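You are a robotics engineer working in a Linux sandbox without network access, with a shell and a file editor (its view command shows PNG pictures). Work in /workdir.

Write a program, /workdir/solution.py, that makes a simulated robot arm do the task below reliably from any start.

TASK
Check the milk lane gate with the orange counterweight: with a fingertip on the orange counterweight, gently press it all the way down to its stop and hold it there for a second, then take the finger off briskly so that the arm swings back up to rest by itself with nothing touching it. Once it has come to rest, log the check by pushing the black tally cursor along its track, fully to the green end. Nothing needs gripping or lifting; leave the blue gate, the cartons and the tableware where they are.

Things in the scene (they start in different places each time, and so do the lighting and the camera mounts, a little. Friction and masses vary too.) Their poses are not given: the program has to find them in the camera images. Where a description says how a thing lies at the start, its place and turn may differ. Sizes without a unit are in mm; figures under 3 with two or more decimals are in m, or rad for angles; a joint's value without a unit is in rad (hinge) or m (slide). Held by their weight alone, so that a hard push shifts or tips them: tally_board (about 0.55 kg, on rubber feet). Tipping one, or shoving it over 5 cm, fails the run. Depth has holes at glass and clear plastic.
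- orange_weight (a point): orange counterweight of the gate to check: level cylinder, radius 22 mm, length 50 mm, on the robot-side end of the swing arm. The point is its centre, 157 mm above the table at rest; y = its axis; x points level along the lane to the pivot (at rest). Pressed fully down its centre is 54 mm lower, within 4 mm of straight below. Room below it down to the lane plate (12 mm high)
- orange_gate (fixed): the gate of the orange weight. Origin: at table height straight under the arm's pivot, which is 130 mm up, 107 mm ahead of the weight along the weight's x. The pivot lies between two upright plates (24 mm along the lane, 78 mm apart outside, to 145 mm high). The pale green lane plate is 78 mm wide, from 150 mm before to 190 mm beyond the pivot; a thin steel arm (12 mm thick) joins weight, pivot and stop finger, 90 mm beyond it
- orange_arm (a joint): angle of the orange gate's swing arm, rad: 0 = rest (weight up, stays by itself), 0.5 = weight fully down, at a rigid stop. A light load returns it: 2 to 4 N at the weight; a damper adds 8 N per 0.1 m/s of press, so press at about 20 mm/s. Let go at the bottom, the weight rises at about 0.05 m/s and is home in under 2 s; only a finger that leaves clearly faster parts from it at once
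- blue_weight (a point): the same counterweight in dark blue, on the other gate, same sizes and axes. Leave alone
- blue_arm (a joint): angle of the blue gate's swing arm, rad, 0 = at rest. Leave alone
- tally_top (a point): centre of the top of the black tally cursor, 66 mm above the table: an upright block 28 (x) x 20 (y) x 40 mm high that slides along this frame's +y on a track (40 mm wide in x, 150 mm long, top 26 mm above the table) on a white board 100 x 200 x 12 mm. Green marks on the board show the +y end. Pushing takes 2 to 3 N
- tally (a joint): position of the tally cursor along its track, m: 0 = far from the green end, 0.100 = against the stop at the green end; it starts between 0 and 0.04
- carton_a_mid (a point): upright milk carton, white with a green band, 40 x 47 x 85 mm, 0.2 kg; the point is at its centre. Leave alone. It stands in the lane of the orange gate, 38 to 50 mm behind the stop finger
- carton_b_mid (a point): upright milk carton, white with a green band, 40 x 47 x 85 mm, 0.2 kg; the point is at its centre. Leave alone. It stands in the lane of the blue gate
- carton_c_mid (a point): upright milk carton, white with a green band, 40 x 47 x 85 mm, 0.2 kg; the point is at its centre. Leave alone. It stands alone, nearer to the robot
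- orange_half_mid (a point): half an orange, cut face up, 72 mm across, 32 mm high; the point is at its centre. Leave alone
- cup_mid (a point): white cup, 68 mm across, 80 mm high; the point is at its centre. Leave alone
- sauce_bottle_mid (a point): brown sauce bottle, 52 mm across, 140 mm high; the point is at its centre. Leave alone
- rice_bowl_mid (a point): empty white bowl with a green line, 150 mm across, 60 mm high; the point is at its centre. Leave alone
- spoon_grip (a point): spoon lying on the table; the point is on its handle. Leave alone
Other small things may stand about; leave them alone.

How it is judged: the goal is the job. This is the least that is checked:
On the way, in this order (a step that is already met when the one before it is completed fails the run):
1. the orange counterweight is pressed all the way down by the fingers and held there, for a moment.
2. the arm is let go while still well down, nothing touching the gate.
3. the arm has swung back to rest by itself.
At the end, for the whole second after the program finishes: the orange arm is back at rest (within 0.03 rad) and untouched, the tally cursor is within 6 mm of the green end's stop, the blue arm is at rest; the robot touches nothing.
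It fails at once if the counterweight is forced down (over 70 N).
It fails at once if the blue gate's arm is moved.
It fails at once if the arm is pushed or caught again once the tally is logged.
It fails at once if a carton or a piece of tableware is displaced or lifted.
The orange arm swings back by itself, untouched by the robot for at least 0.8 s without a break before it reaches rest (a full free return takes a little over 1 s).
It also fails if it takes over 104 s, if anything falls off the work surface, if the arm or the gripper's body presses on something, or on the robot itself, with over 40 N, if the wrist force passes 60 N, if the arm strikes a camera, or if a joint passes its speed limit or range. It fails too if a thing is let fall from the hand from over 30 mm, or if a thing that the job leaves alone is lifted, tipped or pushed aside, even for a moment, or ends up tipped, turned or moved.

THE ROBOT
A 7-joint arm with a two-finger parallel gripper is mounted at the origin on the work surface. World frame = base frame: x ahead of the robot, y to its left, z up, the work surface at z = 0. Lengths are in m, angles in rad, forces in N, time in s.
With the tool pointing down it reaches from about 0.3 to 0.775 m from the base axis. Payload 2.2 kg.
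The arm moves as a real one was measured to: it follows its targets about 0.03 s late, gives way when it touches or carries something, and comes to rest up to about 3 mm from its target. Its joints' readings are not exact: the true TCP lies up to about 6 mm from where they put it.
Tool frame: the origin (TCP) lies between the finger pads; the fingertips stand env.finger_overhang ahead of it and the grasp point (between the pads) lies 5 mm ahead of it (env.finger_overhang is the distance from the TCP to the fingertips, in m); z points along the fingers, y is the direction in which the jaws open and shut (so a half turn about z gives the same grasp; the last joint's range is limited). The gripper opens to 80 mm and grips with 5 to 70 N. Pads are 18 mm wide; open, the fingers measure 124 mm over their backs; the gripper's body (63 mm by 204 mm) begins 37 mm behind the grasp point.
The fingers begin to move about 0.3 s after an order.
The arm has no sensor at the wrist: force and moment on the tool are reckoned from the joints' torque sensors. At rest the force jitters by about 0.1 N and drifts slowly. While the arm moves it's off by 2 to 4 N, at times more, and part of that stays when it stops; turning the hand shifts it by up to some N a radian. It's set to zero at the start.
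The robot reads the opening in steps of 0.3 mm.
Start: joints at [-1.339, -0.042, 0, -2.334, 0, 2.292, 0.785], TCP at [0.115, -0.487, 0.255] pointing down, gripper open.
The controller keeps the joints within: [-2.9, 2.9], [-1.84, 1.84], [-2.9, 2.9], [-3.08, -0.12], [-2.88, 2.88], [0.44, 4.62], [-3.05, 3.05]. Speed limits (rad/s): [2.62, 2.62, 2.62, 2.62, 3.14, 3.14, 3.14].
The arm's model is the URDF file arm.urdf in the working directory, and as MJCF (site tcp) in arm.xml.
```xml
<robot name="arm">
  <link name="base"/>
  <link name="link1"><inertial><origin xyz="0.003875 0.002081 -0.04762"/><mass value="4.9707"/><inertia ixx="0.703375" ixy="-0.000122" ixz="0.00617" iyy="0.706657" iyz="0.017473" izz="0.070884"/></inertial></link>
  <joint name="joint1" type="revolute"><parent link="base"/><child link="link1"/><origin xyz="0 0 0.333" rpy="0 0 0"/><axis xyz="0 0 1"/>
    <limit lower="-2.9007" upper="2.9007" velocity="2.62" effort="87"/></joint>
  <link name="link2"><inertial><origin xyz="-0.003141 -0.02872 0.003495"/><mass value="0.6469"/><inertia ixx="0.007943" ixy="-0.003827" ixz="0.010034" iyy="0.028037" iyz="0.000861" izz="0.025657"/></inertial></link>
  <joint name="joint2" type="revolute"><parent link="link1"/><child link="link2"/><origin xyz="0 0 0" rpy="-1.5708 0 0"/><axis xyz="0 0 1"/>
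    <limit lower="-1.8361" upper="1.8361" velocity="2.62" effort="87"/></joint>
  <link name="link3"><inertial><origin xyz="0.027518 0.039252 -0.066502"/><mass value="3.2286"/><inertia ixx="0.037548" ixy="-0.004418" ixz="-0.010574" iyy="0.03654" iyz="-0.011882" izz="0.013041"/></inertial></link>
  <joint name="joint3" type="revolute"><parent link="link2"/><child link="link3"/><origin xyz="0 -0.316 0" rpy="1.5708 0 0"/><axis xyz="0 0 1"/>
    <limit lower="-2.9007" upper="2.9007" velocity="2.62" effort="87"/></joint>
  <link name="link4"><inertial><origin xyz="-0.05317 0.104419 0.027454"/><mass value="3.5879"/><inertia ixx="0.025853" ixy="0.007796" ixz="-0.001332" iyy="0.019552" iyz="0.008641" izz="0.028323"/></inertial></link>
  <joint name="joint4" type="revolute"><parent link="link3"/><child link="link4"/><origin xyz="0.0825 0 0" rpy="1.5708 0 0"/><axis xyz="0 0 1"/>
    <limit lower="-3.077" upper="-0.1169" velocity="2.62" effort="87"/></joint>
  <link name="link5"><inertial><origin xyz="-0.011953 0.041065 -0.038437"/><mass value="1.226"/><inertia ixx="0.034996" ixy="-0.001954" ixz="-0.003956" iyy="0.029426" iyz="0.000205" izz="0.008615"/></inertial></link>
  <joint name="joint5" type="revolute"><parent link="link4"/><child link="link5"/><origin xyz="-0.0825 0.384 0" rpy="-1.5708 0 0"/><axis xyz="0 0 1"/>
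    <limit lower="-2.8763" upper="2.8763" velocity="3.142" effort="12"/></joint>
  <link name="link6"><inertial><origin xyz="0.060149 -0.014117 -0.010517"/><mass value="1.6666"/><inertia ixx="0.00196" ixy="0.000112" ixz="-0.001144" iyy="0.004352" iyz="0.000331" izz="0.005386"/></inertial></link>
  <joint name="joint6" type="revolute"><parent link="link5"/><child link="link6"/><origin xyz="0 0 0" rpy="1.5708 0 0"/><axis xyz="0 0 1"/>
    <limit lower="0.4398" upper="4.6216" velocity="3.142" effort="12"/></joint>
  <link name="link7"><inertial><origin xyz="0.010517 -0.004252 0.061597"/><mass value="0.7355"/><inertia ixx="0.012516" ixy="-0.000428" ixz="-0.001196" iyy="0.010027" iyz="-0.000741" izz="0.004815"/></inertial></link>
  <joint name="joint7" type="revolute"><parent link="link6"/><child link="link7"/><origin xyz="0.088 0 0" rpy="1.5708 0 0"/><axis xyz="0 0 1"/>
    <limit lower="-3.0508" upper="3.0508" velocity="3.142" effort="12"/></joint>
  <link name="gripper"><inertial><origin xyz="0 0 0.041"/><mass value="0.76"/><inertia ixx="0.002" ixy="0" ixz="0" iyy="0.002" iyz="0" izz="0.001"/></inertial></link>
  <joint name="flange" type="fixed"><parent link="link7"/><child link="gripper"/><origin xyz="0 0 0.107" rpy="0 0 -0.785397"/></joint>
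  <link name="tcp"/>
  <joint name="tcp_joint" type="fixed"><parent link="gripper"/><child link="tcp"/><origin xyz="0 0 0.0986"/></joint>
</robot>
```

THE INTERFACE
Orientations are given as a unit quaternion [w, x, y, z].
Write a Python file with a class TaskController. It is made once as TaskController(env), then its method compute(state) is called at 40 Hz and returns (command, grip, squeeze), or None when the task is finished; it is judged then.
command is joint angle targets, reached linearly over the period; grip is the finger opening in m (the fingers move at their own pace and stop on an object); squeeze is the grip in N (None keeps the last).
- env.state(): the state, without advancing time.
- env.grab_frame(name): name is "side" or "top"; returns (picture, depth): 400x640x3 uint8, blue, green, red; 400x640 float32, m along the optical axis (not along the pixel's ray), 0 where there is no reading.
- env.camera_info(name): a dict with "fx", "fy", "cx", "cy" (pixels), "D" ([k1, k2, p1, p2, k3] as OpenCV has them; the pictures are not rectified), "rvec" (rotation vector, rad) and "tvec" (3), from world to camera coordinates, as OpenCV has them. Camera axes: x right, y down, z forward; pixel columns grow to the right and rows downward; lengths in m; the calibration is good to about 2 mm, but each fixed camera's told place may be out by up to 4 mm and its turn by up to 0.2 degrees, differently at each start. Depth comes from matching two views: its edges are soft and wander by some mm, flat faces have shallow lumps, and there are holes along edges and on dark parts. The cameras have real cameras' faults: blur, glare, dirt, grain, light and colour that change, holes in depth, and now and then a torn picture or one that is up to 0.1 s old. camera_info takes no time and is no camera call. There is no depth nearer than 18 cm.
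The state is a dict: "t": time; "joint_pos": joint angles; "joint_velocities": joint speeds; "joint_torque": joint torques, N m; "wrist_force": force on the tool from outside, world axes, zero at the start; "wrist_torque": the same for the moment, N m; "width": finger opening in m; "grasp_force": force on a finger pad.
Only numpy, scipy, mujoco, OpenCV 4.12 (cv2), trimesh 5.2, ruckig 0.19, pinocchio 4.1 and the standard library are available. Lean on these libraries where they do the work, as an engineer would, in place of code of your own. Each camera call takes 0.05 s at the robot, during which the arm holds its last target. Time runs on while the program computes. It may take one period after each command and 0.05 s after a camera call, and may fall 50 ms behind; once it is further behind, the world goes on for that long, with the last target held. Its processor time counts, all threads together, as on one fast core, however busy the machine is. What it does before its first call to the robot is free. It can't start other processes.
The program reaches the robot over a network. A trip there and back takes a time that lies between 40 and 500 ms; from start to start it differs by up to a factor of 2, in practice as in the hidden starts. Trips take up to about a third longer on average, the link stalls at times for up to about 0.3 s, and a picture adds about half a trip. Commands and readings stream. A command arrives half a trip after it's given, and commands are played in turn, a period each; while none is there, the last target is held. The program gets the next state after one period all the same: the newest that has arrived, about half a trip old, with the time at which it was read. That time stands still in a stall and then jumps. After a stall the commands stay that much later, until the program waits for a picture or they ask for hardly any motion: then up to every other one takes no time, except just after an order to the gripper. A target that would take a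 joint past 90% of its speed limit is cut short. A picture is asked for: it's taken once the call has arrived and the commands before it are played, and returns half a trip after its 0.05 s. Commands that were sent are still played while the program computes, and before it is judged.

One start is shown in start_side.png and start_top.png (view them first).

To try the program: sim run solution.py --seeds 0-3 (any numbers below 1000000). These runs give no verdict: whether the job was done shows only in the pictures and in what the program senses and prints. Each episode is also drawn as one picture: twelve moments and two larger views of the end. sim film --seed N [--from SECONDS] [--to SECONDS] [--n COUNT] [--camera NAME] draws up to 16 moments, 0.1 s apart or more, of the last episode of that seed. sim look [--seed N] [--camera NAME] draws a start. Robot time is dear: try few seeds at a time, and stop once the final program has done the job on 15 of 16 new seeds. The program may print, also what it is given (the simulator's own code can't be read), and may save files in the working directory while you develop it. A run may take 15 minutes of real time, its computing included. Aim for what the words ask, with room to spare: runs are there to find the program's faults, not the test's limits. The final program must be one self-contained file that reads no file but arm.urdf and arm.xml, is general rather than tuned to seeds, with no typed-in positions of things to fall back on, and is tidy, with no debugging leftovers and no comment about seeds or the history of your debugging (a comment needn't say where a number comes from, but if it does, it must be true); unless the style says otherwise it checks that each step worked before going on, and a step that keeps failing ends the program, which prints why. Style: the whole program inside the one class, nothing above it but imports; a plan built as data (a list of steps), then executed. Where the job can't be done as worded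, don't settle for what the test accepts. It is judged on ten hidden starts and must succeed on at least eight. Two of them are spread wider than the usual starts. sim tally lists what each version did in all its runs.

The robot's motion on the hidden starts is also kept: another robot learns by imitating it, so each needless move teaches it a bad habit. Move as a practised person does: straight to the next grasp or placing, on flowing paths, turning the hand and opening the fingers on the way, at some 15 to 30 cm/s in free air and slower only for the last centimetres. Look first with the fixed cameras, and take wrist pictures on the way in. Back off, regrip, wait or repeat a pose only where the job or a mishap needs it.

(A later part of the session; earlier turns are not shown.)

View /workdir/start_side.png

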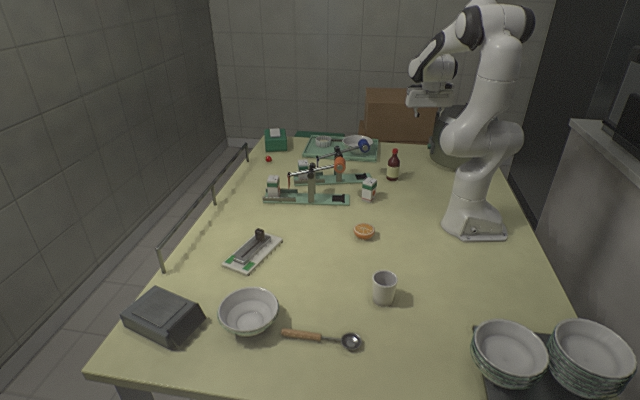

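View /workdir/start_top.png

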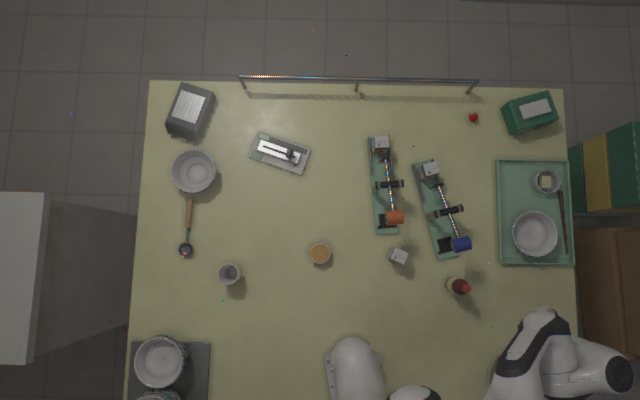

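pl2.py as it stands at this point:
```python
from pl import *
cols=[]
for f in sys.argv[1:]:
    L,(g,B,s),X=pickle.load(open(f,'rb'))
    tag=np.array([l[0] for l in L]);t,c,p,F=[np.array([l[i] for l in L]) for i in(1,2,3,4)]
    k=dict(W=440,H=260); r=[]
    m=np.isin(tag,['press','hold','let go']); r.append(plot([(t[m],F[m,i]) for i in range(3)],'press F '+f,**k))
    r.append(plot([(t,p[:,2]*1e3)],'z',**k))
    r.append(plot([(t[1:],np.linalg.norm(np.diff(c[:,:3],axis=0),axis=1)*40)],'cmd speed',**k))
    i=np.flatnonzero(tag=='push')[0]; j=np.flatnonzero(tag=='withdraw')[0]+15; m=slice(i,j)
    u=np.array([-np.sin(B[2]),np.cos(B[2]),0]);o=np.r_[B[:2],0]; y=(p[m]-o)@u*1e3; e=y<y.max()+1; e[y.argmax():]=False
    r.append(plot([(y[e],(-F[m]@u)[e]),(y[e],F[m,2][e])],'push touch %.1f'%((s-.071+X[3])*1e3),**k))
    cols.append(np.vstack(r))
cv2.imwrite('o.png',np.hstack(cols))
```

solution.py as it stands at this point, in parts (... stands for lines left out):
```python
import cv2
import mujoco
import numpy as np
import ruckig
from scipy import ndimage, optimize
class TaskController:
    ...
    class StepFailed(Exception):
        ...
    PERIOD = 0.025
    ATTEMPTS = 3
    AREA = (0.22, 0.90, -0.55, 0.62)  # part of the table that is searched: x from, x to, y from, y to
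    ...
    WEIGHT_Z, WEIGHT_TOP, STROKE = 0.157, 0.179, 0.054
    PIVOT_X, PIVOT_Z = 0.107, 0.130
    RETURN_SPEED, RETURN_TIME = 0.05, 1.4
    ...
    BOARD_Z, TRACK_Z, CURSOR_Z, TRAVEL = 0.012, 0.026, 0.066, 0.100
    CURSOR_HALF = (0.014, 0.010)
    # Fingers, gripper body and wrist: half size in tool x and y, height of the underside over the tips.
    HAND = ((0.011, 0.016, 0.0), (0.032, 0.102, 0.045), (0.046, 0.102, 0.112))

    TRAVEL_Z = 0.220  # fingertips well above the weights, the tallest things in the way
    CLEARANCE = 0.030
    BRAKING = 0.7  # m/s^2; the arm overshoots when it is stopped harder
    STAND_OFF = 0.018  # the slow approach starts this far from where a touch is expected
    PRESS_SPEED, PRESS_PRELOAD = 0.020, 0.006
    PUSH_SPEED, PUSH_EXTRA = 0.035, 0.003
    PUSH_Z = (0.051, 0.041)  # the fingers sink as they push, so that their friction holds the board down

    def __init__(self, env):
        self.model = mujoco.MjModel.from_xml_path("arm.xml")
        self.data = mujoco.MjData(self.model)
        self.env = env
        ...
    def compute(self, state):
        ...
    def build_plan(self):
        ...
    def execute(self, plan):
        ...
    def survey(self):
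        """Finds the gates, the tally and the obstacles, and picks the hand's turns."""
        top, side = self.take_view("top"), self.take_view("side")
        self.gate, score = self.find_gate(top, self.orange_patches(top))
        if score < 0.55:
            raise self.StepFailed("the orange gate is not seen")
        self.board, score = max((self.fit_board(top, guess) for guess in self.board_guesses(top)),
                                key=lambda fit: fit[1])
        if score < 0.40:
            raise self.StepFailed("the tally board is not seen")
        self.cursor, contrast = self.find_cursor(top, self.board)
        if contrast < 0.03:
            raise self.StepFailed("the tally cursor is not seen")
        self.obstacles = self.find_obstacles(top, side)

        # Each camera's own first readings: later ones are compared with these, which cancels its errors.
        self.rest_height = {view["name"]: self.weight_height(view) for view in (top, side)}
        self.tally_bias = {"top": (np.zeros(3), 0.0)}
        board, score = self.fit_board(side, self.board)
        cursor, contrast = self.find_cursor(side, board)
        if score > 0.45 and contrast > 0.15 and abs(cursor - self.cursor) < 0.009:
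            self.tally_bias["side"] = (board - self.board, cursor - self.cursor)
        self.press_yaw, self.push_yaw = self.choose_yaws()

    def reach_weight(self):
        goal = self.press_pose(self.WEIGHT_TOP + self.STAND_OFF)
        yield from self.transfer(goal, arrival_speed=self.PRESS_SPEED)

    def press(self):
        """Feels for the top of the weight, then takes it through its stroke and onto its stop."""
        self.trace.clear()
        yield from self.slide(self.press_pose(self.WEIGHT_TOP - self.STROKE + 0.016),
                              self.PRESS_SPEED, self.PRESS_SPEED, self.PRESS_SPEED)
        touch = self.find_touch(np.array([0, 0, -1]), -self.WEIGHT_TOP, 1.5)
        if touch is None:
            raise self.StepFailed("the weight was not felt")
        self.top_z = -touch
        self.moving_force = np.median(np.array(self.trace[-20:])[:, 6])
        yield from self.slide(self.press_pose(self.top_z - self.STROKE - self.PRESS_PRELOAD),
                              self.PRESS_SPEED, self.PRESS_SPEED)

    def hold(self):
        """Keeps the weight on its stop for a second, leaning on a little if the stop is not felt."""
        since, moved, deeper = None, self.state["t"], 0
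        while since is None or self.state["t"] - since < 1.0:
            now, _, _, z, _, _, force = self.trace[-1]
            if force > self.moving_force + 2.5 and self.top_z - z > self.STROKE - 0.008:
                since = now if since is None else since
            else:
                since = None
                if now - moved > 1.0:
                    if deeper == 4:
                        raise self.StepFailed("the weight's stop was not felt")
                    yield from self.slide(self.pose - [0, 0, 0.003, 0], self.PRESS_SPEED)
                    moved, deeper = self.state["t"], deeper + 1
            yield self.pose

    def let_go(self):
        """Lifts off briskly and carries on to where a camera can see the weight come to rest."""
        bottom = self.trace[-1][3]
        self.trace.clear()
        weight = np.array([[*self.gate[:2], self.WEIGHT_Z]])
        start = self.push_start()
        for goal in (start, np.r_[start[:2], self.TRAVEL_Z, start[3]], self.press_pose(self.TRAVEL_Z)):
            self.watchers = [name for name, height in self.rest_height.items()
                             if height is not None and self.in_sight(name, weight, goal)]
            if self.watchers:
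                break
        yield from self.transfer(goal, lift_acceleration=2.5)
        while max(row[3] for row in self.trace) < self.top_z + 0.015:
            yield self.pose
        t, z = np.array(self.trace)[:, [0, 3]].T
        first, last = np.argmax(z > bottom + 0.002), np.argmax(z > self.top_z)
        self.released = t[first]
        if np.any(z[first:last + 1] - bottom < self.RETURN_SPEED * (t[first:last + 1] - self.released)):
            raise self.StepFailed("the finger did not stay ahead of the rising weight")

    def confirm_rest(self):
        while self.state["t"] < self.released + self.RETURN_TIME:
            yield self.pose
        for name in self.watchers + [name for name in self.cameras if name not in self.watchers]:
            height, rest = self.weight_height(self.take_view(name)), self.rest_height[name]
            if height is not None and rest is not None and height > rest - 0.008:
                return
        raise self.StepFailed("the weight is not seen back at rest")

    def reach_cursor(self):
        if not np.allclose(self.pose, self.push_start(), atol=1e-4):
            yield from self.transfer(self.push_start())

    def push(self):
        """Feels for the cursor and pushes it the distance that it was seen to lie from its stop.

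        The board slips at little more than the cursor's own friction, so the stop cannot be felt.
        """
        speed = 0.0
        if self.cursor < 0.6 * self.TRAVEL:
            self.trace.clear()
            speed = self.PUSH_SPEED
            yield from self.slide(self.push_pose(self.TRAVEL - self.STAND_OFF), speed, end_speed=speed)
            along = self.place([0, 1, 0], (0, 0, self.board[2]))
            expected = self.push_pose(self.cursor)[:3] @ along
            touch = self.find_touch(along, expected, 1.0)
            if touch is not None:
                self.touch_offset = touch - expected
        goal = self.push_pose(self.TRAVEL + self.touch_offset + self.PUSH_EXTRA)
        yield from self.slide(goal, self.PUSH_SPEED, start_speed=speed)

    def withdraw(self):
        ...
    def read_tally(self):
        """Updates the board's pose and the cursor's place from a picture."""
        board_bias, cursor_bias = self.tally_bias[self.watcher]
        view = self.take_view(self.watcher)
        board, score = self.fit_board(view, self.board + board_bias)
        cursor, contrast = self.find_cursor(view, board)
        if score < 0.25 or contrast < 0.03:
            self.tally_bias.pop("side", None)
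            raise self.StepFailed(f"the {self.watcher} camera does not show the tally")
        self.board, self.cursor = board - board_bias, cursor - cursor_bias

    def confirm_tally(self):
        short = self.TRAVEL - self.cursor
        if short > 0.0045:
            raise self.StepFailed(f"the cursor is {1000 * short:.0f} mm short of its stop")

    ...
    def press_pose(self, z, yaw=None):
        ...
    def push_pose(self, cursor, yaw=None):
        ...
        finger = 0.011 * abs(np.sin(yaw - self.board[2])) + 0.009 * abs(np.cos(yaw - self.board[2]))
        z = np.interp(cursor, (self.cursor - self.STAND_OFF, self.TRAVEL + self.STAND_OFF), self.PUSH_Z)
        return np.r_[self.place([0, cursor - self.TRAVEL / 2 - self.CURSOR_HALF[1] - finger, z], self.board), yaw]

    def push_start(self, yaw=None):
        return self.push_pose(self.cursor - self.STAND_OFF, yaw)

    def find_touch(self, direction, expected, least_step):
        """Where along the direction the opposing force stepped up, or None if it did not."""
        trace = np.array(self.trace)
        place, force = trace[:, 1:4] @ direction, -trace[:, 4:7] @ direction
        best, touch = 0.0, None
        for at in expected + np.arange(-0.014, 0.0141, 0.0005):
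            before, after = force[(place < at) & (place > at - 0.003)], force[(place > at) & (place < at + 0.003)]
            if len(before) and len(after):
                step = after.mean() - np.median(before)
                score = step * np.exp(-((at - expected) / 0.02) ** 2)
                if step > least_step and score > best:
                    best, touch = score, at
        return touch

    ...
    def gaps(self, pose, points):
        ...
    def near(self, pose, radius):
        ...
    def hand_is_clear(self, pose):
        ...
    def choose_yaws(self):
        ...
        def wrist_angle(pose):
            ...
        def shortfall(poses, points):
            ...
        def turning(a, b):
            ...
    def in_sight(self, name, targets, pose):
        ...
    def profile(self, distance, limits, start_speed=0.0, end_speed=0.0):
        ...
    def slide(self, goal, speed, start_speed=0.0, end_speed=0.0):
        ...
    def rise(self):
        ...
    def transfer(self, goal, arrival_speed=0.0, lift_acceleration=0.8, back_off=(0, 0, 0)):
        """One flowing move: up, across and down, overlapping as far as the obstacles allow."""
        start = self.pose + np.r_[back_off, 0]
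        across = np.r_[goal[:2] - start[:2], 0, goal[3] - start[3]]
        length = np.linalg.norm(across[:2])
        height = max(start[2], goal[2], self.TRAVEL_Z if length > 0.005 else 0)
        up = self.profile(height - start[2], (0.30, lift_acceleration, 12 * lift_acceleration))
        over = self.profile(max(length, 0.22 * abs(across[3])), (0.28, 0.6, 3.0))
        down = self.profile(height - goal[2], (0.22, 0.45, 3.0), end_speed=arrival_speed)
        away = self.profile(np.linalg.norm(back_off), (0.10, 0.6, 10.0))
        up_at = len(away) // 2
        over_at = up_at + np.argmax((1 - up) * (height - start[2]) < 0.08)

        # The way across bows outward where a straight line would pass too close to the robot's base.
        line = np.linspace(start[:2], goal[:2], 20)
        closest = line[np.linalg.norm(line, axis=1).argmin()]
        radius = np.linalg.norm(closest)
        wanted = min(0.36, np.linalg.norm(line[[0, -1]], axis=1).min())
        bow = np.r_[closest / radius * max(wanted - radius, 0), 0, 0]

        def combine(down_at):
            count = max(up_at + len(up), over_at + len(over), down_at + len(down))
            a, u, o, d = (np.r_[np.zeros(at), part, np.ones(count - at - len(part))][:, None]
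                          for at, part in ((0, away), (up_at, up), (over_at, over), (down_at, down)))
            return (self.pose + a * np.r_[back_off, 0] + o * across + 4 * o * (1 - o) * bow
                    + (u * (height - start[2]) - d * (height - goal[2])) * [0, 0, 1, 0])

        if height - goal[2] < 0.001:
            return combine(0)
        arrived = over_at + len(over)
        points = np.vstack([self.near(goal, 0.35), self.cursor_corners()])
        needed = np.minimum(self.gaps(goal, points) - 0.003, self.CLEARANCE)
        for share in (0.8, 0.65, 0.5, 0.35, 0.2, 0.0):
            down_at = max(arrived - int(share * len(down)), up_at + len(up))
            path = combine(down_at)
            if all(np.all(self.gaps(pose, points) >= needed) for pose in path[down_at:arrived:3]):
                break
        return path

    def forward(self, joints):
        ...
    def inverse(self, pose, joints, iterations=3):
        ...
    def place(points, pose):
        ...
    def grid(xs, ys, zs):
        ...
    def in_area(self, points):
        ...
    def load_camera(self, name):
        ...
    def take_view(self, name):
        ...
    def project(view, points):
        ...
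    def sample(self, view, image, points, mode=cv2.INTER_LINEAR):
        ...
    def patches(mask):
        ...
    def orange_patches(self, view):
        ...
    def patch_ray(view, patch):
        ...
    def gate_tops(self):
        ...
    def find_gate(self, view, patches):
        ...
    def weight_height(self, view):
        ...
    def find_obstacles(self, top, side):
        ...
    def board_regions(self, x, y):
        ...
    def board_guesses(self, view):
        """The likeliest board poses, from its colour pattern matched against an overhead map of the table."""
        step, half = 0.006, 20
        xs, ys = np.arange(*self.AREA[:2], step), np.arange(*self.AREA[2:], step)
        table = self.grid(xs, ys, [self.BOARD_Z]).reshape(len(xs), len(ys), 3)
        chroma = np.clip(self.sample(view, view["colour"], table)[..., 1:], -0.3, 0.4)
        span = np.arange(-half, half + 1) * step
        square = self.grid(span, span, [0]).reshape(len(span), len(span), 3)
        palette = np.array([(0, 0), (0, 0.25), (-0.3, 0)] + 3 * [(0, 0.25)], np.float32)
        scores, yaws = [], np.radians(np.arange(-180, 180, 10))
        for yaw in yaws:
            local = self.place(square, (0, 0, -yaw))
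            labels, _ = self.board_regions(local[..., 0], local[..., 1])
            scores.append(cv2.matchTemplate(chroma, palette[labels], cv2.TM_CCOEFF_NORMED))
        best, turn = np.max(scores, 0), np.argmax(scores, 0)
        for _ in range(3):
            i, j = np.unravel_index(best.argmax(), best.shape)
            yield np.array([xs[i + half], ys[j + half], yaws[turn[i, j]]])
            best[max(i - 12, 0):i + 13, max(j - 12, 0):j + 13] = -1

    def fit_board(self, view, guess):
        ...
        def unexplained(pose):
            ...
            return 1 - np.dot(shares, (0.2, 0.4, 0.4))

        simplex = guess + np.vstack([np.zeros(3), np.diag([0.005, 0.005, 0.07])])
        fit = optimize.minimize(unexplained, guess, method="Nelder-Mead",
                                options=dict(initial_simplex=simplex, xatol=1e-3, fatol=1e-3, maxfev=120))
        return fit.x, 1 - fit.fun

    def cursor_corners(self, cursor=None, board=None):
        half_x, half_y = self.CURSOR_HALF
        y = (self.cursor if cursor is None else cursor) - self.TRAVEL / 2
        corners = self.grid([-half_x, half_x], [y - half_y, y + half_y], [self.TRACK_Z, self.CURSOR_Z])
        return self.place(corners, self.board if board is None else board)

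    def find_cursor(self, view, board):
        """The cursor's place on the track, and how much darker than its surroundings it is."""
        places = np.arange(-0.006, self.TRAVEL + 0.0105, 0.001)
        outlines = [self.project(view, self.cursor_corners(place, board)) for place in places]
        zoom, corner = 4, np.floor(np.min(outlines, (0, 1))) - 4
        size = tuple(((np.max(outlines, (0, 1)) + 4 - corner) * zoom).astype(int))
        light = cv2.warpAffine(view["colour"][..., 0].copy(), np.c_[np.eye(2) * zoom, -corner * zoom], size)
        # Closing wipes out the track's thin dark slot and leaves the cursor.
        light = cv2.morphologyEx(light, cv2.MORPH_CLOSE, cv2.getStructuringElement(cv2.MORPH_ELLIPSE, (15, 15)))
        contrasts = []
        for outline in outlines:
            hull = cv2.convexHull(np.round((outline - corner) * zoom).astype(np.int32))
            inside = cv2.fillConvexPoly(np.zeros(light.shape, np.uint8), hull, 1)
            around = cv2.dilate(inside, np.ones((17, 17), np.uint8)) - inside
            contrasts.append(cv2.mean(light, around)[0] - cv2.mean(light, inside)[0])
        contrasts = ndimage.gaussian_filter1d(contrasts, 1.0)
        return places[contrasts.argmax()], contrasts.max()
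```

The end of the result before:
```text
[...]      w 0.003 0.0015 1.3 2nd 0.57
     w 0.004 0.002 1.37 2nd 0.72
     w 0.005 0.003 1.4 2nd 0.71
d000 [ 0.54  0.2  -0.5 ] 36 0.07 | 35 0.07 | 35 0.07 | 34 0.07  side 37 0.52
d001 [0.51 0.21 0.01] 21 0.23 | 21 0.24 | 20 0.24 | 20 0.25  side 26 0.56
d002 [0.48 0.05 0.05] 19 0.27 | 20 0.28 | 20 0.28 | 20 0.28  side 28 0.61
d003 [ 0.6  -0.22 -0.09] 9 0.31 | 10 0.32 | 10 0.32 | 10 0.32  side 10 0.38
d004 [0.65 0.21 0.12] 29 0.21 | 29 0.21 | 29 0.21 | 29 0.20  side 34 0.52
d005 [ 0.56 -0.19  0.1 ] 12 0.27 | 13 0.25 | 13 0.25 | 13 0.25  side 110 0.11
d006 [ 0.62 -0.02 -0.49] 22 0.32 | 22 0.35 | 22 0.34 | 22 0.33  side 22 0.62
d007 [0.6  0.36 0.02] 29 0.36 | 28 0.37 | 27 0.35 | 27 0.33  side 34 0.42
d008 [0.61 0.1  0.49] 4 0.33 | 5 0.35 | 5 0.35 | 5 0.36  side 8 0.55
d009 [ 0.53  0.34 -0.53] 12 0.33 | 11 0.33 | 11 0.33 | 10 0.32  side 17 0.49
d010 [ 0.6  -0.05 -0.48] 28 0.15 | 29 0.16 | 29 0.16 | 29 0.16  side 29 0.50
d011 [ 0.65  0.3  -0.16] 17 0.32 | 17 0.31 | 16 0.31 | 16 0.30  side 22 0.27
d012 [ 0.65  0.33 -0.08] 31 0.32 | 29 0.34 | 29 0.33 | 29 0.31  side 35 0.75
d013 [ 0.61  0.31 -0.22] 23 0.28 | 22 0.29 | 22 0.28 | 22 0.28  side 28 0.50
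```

```bash
cd /workdir; python3 - <<'E'
s=open('solution.py').read()
def rep(a,b):
    global s
    assert s.count(a)==1,a
    s=s.replace(a,b)
a=s.index("    def cursor_corners"); b=s.index("    def find_cursor")
s=s[:a]+'''    def cursor_corners(self, cursor, board, lowest=TRACK_Z):
        (half_x, half_y), y = self.CURSOR_HALF, cursor - self.TRAVEL / 2
        return self.place(self.grid([-half_x, half_x], [y - half_y, y + half_y], [lowest, self.CURSOR_Z]), board)

'''+s[b:]
rep("self.cursor_corners()]","self.cursor_corners(self.cursor, self.board)]")
rep('''        outlines = [self.project(view, self.cursor_corners(place, board)) for place in places]
''','''        # From above only the cursor's top is surely dark: its sides mirror what is around them.
        lowest = self.CURSOR_Z - 0.004 if view["name"] == "top" else self.TRACK_Z
        outlines = [self.project(view, self.cursor_corners(place, board, lowest)) for place in places]
''')
rep('''            before, after = force[(place < at) & (place > at - 0.003)], force[(place > at) & (place < at + 0.003)]
''','''            close = np.abs(place - at) < 0.004
            before, after = force[close & (place < at)], force[close & (place >= at)]
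''')
rep("expected, 1.0)","expected, 0.7)")
rep("abs(cursor - self.cursor) < 0.009","-0.005 < cursor - self.cursor < 0.011")
rep('''        self.board, self.cursor = board - board_bias, cursor - cursor_bias
''','''        self.board_slip = self.place(np.r_[(board - board_bias - self.board)[:2], 0], (0, 0, -self.board[2]))[1]
        self.board, self.cursor = board - board_bias, cursor - cursor_bias
''')
rep('''        short = self.TRAVEL - self.cursor
        if short > 0.0045:
''','''        """The cursor must be seen at the end, or near it with the board nudged on, which only the stop does."""
        short = self.TRAVEL - self.cursor
        if short > (0.008 if self.board_slip > 0.002 else 0.004):
''')
open('solution.py','w').write(s)
w=open('wrap.txt').read()
w=w.replace("            print(' | '.join(s.T))","""            tg=np.array([l[0] for l in s.log]); t,c,p,F=[np.array([l[i] for l in s.log]) for i in(1,2,3,4)]
            O=s.obstacles[np.linalg.norm(s.obstacles[:,:2]-s.gate[:2],axis=1)>.07]
            gap=min(s.gaps(q,O).min() for q in c[::3])
            m=np.isin(tg,['press','hold','let go']); zb=p[m,2].min(); down=t[m][p[m,2]<zb+.001]; t0=down[-1]; k=t>t0
            print('gap %.0f stroke %.1f held %.2f s, 54 mm up after %.2f s, end t %.1f'%(gap*1e3,(s.top_z-zb)*1e3,down[-1]-down[0],t[k][np.argmax(p[k,2]>s.top_z)]-t0,t[-1]))""")
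open('wrap.txt','w').write(w)
E
cat solution.py wrap.txt > dev.py; rm logs/r*; sim run dev.py --seeds 100-107 | grep -v -E "drawn|printed"
```

```text
seed 100: ran (18.23 s, 0.68 s of it while the program computed)
  peaks (forces smoothed over 0.04 s; joint_speed as a share of its limit): {'wrist_N': 14.44, 'joint_speed': 0.3}
    rest check top -1.6
    Gate checked and tally logged.
    id 0.4928 top_z 181.5 offset 4.5 s0 16 s_end 97 (side) board moved 0.3 1.2
    gap 22 stroke 98.4 held 0.00 s, 54 mm up after 0.61 s, end t 16.2
seed 101: ran (20.04 s, 0.69 s of it while the program computed)
  peaks (forces smoothed over 0.04 s; joint_speed as a share of its limit): {'wrist_N': 15.17, 'joint_speed': 0.29}
    rest check top 0.9
    Gate checked and tally logged.
    id 0.4990 top_z 181.5 offset -1.0 s0 4 s_end 98 (side) board moved -0.4 1.0
    gap 36 stroke 89.6 held 0.00 s, 54 mm up after 0.03 s, end t 17.9
seed 102: ran (19.92 s, 0.73 s of it while the program computed)
  peaks (forces smoothed over 0.04 s; joint_speed as a share of its limit): {'wrist_N': 14.7, 'joint_speed': 0.3}
    rest check top 0.3
    Gate checked and tally logged.
    id 0.6006 top_z 181.5 offset -2.0 s0 13 s_end 98 (side) board moved 0.1 1.3
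    gap 46 stroke 77.4 held 0.00 s, 54 mm up after 0.80 s, end t 17.8
seed 103: ran (17.95 s, 1.25 s of it while the program computed)
  peaks (forces smoothed over 0.04 s; joint_speed as a share of its limit): {'wrist_N': 16.16, 'joint_speed': 0.39}
    rest check top 0.5
    Gate checked and tally logged.
    id 0.4645 top_z 181.0 offset -6.0 s0 38 s_end 97 (side) board moved -0.1 5.8
    gap 38 stroke 110.3 held 0.00 s, 54 mm up after 0.03 s, end t 16.1
seed 104: ran (19.72 s, 0.49 s of it while the program computed)
  peaks (forces smoothed over 0.04 s; joint_speed as a share of its limit): {'wrist_N': 17.15, 'joint_speed': 0.34}
    rest check top 0.2
    Gate checked and tally logged.
    id 0.3826 top_z 180.5 offset -6.0 s0 17 s_end 100 (top) board moved 0.0 0.7
    gap 38 stroke 116.1 held 0.00 s, 54 mm up after 4.81 s, end t 17.8
seed 105: ran (19.12 s, 0.57 s of it while the program computed)
  peaks (forces smoothed over 0.04 s; joint_speed as a share of its limit): {'wrist_N': 16.17, 'joint_speed': 0.31}
    rest check top -0.0
    Gate checked and tally logged.
    id 0.5537 top_z 181.5 offset -13.0 s0 16 s_end 99 (top) board moved 0.1 0.1
    gap 38 stroke 83.6 held 0.03 s, 54 mm up after 4.90 s, end t 17.2
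seed 106: ran (20.05 s, 0.68 s of it while the program computed)
  peaks (forces smoothed over 0.04 s; joint_speed as a share of its limit): {'wrist_N': 12.34, 'joint_speed': 0.33}
    rest check top -1.6
    Gate checked and tally logged.
    id 0.4948 top_z 182.0 offset 1.0 s0 5 s_end 99 (top) board moved -0.1 0.3
    gap 44 stroke 69.4 held 0.00 s, 54 mm up after 5.75 s, end t 17.9
seed 107: ran (18.23 s, 0.71 s of it while the program computed)
  peaks (forces smoothed over 0.04 s; joint_speed as a share of its limit): {'wrist_N': 17.23, 'joint_speed': 0.36}
    rest check top -3.5
    Gate checked and tally logged.
    id 0.3588 top_z 180.5 offset 1.5 s0 14 s_end 101 (side) board moved 0.5 1.5
    gap 22 stroke 116.0 held 0.01 s, 54 mm up after 0.03 s, end t 16.4
8 run
```

```bash
cd /workdir; cat > st.py <<'E'
import pickle,glob,numpy as np
for f in sorted(glob.glob('logs/r*')):
    L,(g,B,s),X=pickle.load(open(f,'rb')); top=X[4]
    tg=np.array([l[0] for l in L]);t,c,p,F=[np.array([l[i] for l in L]) for i in(1,2,3,4)]
    m=np.linalg.norm(p[:,:2]-g[:2],axis=1)<.02; zb=p[m,2].min(); d=t[m][p[m,2]<zb+.001]; k=t>d[-1]
    u=np.array([-np.sin(B[2]),np.cos(B[2]),0]); i=np.flatnonzero(tg=='push')[0]; y=(p-np.r_[B[:2],0])@u
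    tt=t[i:][np.argmax(y[i:]>s-.071+X[3])]
    fr=(np.linalg.norm(np.diff(F,axis=0),axis=1))[(p[1:,2]>.06)&~m[1:]].max()
    print(f,B.round(2),'stroke %.1f held %.2f clear after %.2f cursor touched %.1f s later, max free dF %.1f, holdF %.1f'%((top-zb)*1e3,d[-1]-d[0],t[k][np.argmax(p[k,2]>top)]-d[-1],tt-d[-1],fr,F[tg=='hold'][-1,2]))
E
python3 st.py; python3 pl2.py logs/r0.5537.pkl logs/r0.4645.pkl logs/r0.4928.pkl logs/r0.3588.pkl; sim film --seed 105 --from 11 --to 19 --n 16
```

View /workdir/o.png

```text
logs/r0.3588.pkl [ 0.5   0.23 -0.23] stroke 54.3 held 1.44 clear after 0.22 cursor touched 4.2 s later, max free dF 3.0, holdF 16.0
logs/r0.3826.pkl [0.53 0.1  0.29] stroke 55.5 held 1.45 clear after 0.25 cursor touched 3.2 s later, max free dF 4.0, holdF 14.0
logs/r0.4645.pkl [ 0.65  0.08 -0.02] stroke 55.1 held 1.42 clear after 0.24 cursor touched 3.3 s later, max free dF 2.6, holdF 12.8
logs/r0.4928.pkl [ 0.66 -0.   -0.18] stroke 54.3 held 1.48 clear after 0.29 cursor touched 3.7 s later, max free dF 2.9, holdF 13.4
logs/r0.4948.pkl [ 0.57 -0.01 -0.36] stroke 54.6 held 1.66 clear after 0.22 cursor touched 3.7 s later, max free dF 4.1, holdF 12.1
logs/r0.4990.pkl [0.51 0.39 0.55] stroke 54.6 held 1.54 clear after 0.22 cursor touched 4.6 s later, max free dF 6.6, holdF 13.7
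logs/r0.5537.pkl [ 0.6  -0.23 -0.07] stroke 54.6 held 1.49 clear after 0.22 cursor touched 1.8 s later, max free dF 3.9, holdF 13.9
logs/r0.6006.pkl [ 0.51  0.38 -0.09] stroke 54.4 held 1.57 clear after 0.28 cursor touched 3.8 s later, max free dF 5.1, holdF 13.8
picture: /workdir/pics/part_0_105.png
```

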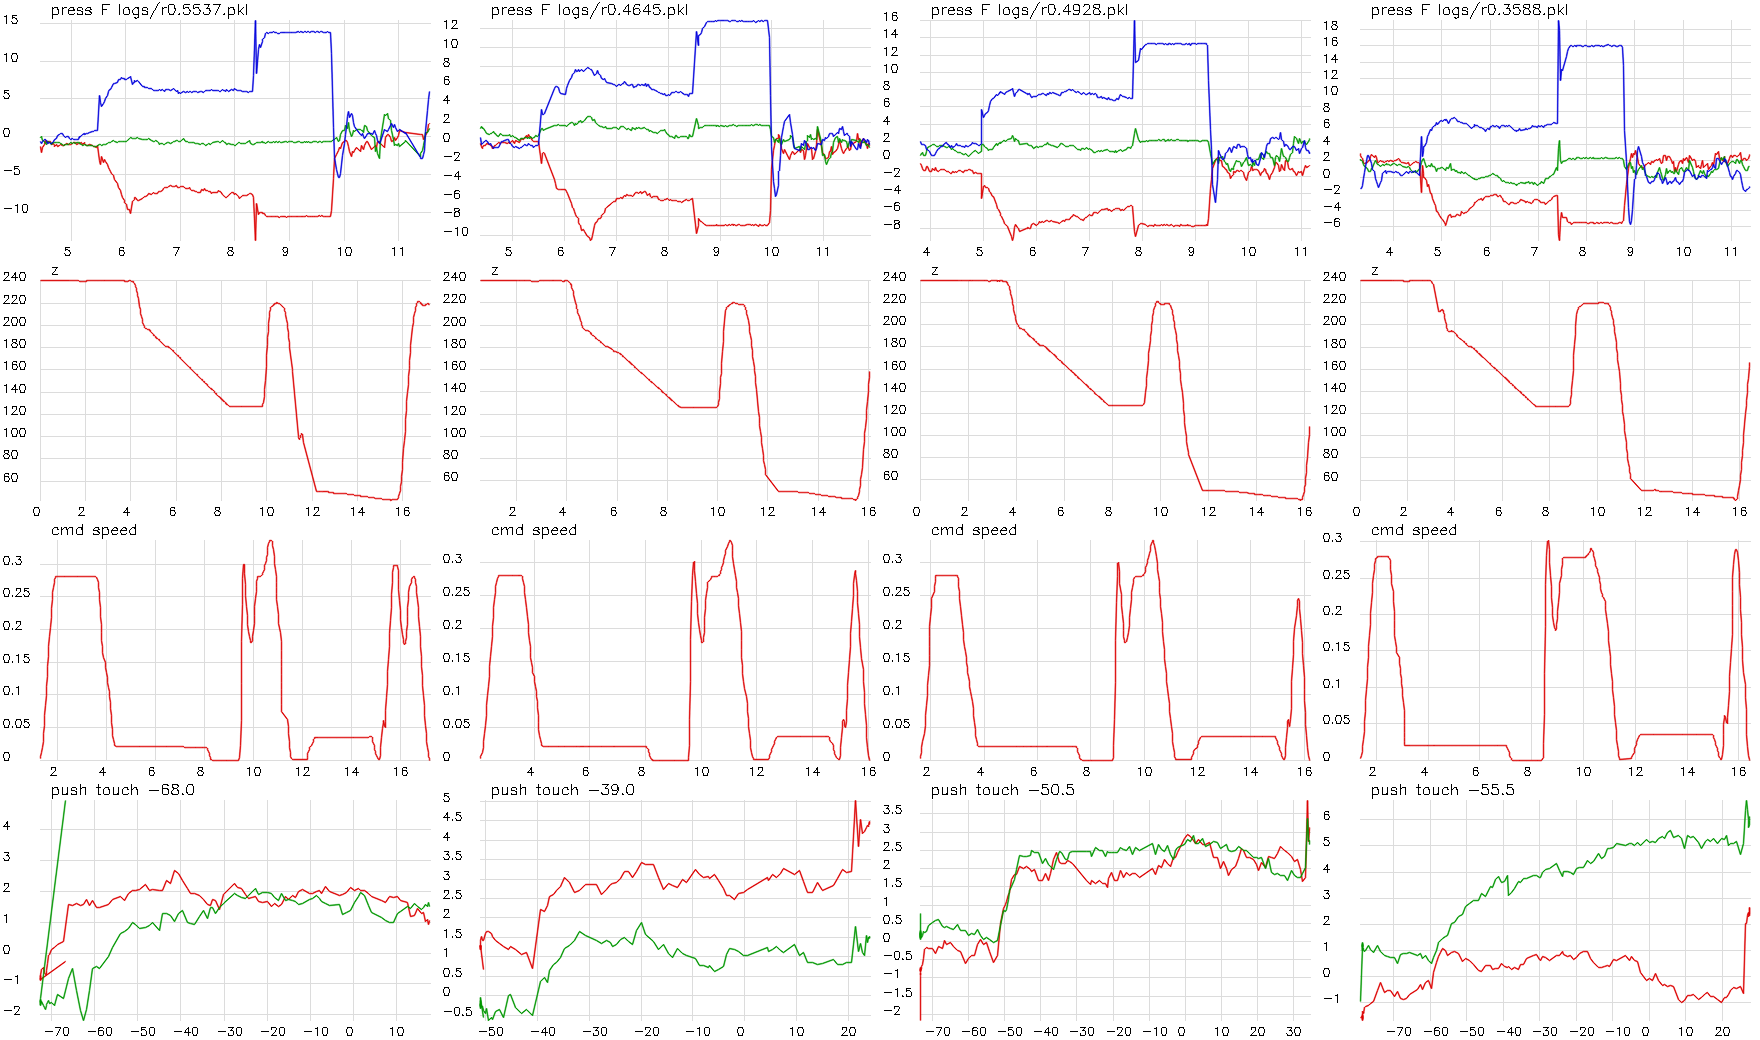

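```bash
cd /workdir; python3 - <<'E'
s=open('solution.py').read()
def rep(a,b,n=1):
    global s
    assert s.count(a)==n,(a,s.count(a))
    s=s.replace(a,b)
rep("    STAND_OFF = 0.018  # the slow approach starts this far from where a touch is expected\n","    PRESS_STAND_OFF, PUSH_STAND_OFF = 0.018, 0.025  # slow approach before the expected touch\n")
rep("self.WEIGHT_TOP + self.STAND_OFF","self.WEIGHT_TOP + self.PRESS_STAND_OFF")
s=s.replace("self.STAND_OFF","self.PUSH_STAND_OFF")
rep("0.035, 0.003","0.035, 0.004")
rep("-self.WEIGHT_TOP, 1.5)","-self.WEIGHT_TOP, within=0.013, least_step=1.5)")
rep("expected, 0.7)","expected, within=0.019, least_step=0.7)")
rep("expected, least_step):","expected, within, least_step):")
rep("np.arange(-0.014, 0.0141, 0.0005)","np.arange(-within, within, 0.0005)")
rep("so the stop cannot be felt.","so force is no sure sign of the stop.")
rep('''        if short > (0.008 if self.board_slip > 0.002 else 0.004):
            raise self.StepFailed(f"the cursor is {1000 * short:.0f} mm short of its stop")
''','''        if short > (0.008 if self.board_slip > 0.002 else 0.004):
            self.touch_offset += min(short, 0.010)
            raise self.StepFailed(f"the cursor is {1000 * short:.0f} mm short of its stop")
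        print(f"Cursor seen at {1000 * self.cursor:.0f} mm; the board gave {1000 * self.board_slip:.1f} mm.")
''')
rep('''        for name in self.watchers + [name for name in self.cameras if name not in self.watchers]:
            height, rest = self.weight_height(self.take_view(name)), self.rest_height[name]
            if height is not None and rest is not None and height > rest - 0.008:
                return
''','''        for name in 2 * self.watchers:
            height = self.weight_height(self.take_view(name))
            if height is not None and height > self.rest_height[name] - 0.008:
                return
        # With the hand above the weight, the side camera has a clear look at it.
        self.watchers = sorted(self.rest_height)
        yield from self.transfer(self.press_pose(self.TRAVEL_Z))
''')
rep('''        self.rest_height = {view["name"]: self.weight_height(view) for view in (top, side)}
''','''        heights = {view["name"]: self.weight_height(view) for view in (top, side)}
        self.rest_height = {name: height for name, height in heights.items() if height is not None}
        if not self.rest_height:
            raise self.StepFailed("neither camera shows the orange weight's height")
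''')
rep('''[name for name, height in self.rest_height.items()
                             if height is not None and self.in_sight(name, weight, goal)]''','''[name for name in self.rest_height if self.in_sight(name, weight, goal)]''')
rep('''                    moved, deeper = self.state["t"], deeper + 1
            yield self.pose
''','''                    moved, deeper = self.state["t"], deeper + 1
            yield self.pose
        print(f"Weight held on its stop, {1000 * (self.top_z - self.trace[-1][3]):.0f} mm down.")
''')
rep('''        xs, ys = np.arange(*self.AREA[:2], step), np.arange(*self.AREA[2:], step)
''','''        xs, ys = (np.arange(low - 0.05, high + 0.05, step) for low, high in (self.AREA[:2], self.AREA[2:]))
''')
open('solution.py','w').write(s)
E
python3 off.py | grep ^d | cut -c1-190; awk 'length>120' solution.py; sim run solution.py --seeds 200-207 | grep -v -E "drawn|printed"
```

```text
d000 t1.67 1524 [ 0.485 -0.312 -0.105] [ 0.538  0.202 -0.499] s0.034 {'top': 0.176, 'side': 0.151} {'top': 0.0, 'side': 0.003} yaw [ 0. 90.] gap [0.053 0.105]
d001 t1.02 1555 [ 0.553 -0.081  0.035] [0.514 0.212 0.006] s0.020 {'top': 0.174, 'side': 0.162} {'top': 0.0, 'side': 0.006} yaw [-30. -90.] gap [0.065 0.084]
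d002 t1.47 1596 [ 0.483 -0.241 -0.314] [0.48  0.05  0.048] s0.020 {'top': 0.176, 'side': 0.159} {'top': 0.0, 'side': 0.007} yaw [-30. -90.] gap [0.075 0.083]
d003 t0.95 1524 [0.47  0.27  0.209] [ 0.597 -0.219 -0.093] s0.010 {'top': 0.176, 'side': 0.159} {'top': 0.0} yaw [-30. -90.] gap [0.144 0.047]
d004 t1.09 1394 [ 0.468 -0.034 -0.349] [0.645 0.211 0.121] s0.029 {'top': 0.175, 'side': 0.158} {'top': 0.0, 'side': 0.005} yaw [-30. -90.] gap [0.117 0.18 ]
d005 t0.97 1572 [ 0.447  0.278 -0.559] [ 0.558 -0.186  0.099] s0.013 {'top': 0.178, 'side': 0.159} {'top': 0.0} yaw [  0. -90.] gap [0.104 0.076]
d006 t0.93 1516 [ 0.392  0.235 -0.105] [ 0.617 -0.019 -0.488] s0.022 {'top': 0.177, 'side': 0.165} {'top': 0.0, 'side': 0.0} yaw [30. 90.] gap [0.123 0.103]
d007 t0.90 1476 [ 0.451 -0.205  0.105] [0.602 0.355 0.025] s0.027 {'top': 0.176, 'side': 0.161} {'top': 0.0, 'side': 0.006} yaw [-90. -75.] gap [0.168 0.079]
d008 t0.89 1672 [ 0.423 -0.317 -0.14 ] [0.61  0.096 0.492] s0.005 {'top': 0.175, 'side': 0.166} {'top': 0.0, 'side': 0.003} yaw [-30. -90.] gap [0.214 0.11 ]
d009 t1.04 1407 [ 0.475 -0.375  0.279] [ 0.528  0.344 -0.524] s0.011 {'top': 0.175, 'side': 0.148} {'top': 0.0, 'side': 0.006} yaw [-30.  90.] gap [0.065 0.078]
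d010 t1.08 1484 [ 0.363  0.293 -0.663] [ 0.6   -0.046 -0.482] s0.029 {'top': 0.175, 'side': 0.156} {'top': 0.0} yaw [-15. -90.] gap [0.09  0.067]
d011 t1.11 1475 [ 0.408 -0.135 -0.384] [ 0.651  0.303 -0.159] s0.016 {'top': 0.176, 'side': 0.16} {'top': 0.0, 'side': 0.006} yaw [30. 90.] gap [0.088 0.084]
d012 t1.19 1515 [ 0.55  -0.133 -0.279] [ 0.65   0.33  -0.081] s0.029 {'top': 0.176, 'side': 0.166} {'top': 0.0, 'side': 0.005} yaw [30. 90.] gap [0.143 0.048]
d013 t0.97 1533 [ 0.503 -0.194 -0.279] [ 0.61   0.31  -0.216] s0.022 {'top': 0.173, 'side': 0.159} {'top': 0.0, 'side': 0.006} yaw [30. 90.] gap [0.155 0.071]
seed 200: ran (21.47 s, 0.65 s of it while the program computed)
  peaks (forces smoothed over 0.04 s; joint_speed as a share of its limit): {'wrist_N': 14.77, 'joint_speed': 0.34}
    Weight held on its stop, 55 mm down.
    Cursor seen at 100 mm; the board gave 2.9 mm.
    Gate checked and tally logged.
seed 201: ran (20.32 s, 0.8 s of it while the program computed)
  peaks (forces smoothed over 0.04 s; joint_speed as a share of its limit): {'wrist_N': 12.68, 'joint_speed': 0.27}
    Weight held on its stop, 55 mm down.
    Cursor seen at 96 mm; the board gave 2.4 mm.
    Gate checked and tally logged.
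seed 202: ran (19.67 s, 0.68 s of it while the program computed)
  peaks (forces smoothed over 0.04 s; joint_speed as a share of its limit): {'wrist_N': 19.61, 'joint_speed': 0.34}
    Weight held on its stop, 54 mm down.
    Cursor seen at 104 mm; the board gave 0.8 mm.
    Gate checked and tally logged.
seed 203: ran (18.68 s, 0.76 s of it while the program computed)
  peaks (forces smoothed over 0.04 s; joint_speed as a share of its limit): {'wrist_N': 19.47, 'joint_speed': 0.36}
    Weight held on its stop, 55 mm down.
    Cursor seen at 100 mm; the board gave 3.7 mm.
    Gate checked and tally logged.
seed 204: ran (20.02 s, 0.57 s of it while the program computed)
  peaks (forces smoothed over 0.04 s; joint_speed as a share of its limit): {'wrist_N': 19.45, 'joint_speed': 0.31}
    Weight held on its stop, 55 mm down.
    Cursor seen at 103 mm; the board gave 0.0 mm.
    Gate checked and tally logged.
seed 205: ran (18.96 s, 0.53 s of it while the program computed)
  peaks (forces smoothed over 0.04 s; joint_speed as a share of its limit): {'wrist_N': 16.92, 'joint_speed': 0.49}
    Weight held on its stop, 54 mm down.
    Cursor seen at 100 mm; the board gave 0.4 mm.
    Gate checked and tally logged.
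seed 206: ran (20.27 s, 0.72 s of it while the program computed)
  peaks (forces smoothed over 0.04 s; joint_speed as a share of its limit): {'wrist_N': 17.65, 'joint_speed': 0.37}
    Weight held on its stop, 54 mm down.
    Cursor seen at 98 mm; the board gave -0.0 mm.
    Gate checked and tally logged.
seed 207: ran (19.69 s, 0.65 s of it while the program computed)
  peaks (forces smoothed over 0.04 s; joint_speed as a share of its limit): {'wrist_N': 17.39, 'joint_speed': 0.34}
    Weight held on its stop, 54 mm down.
    Cursor seen at 98 mm; the board gave 3.0 mm.
    Gate checked and tally logged.
8 run
```

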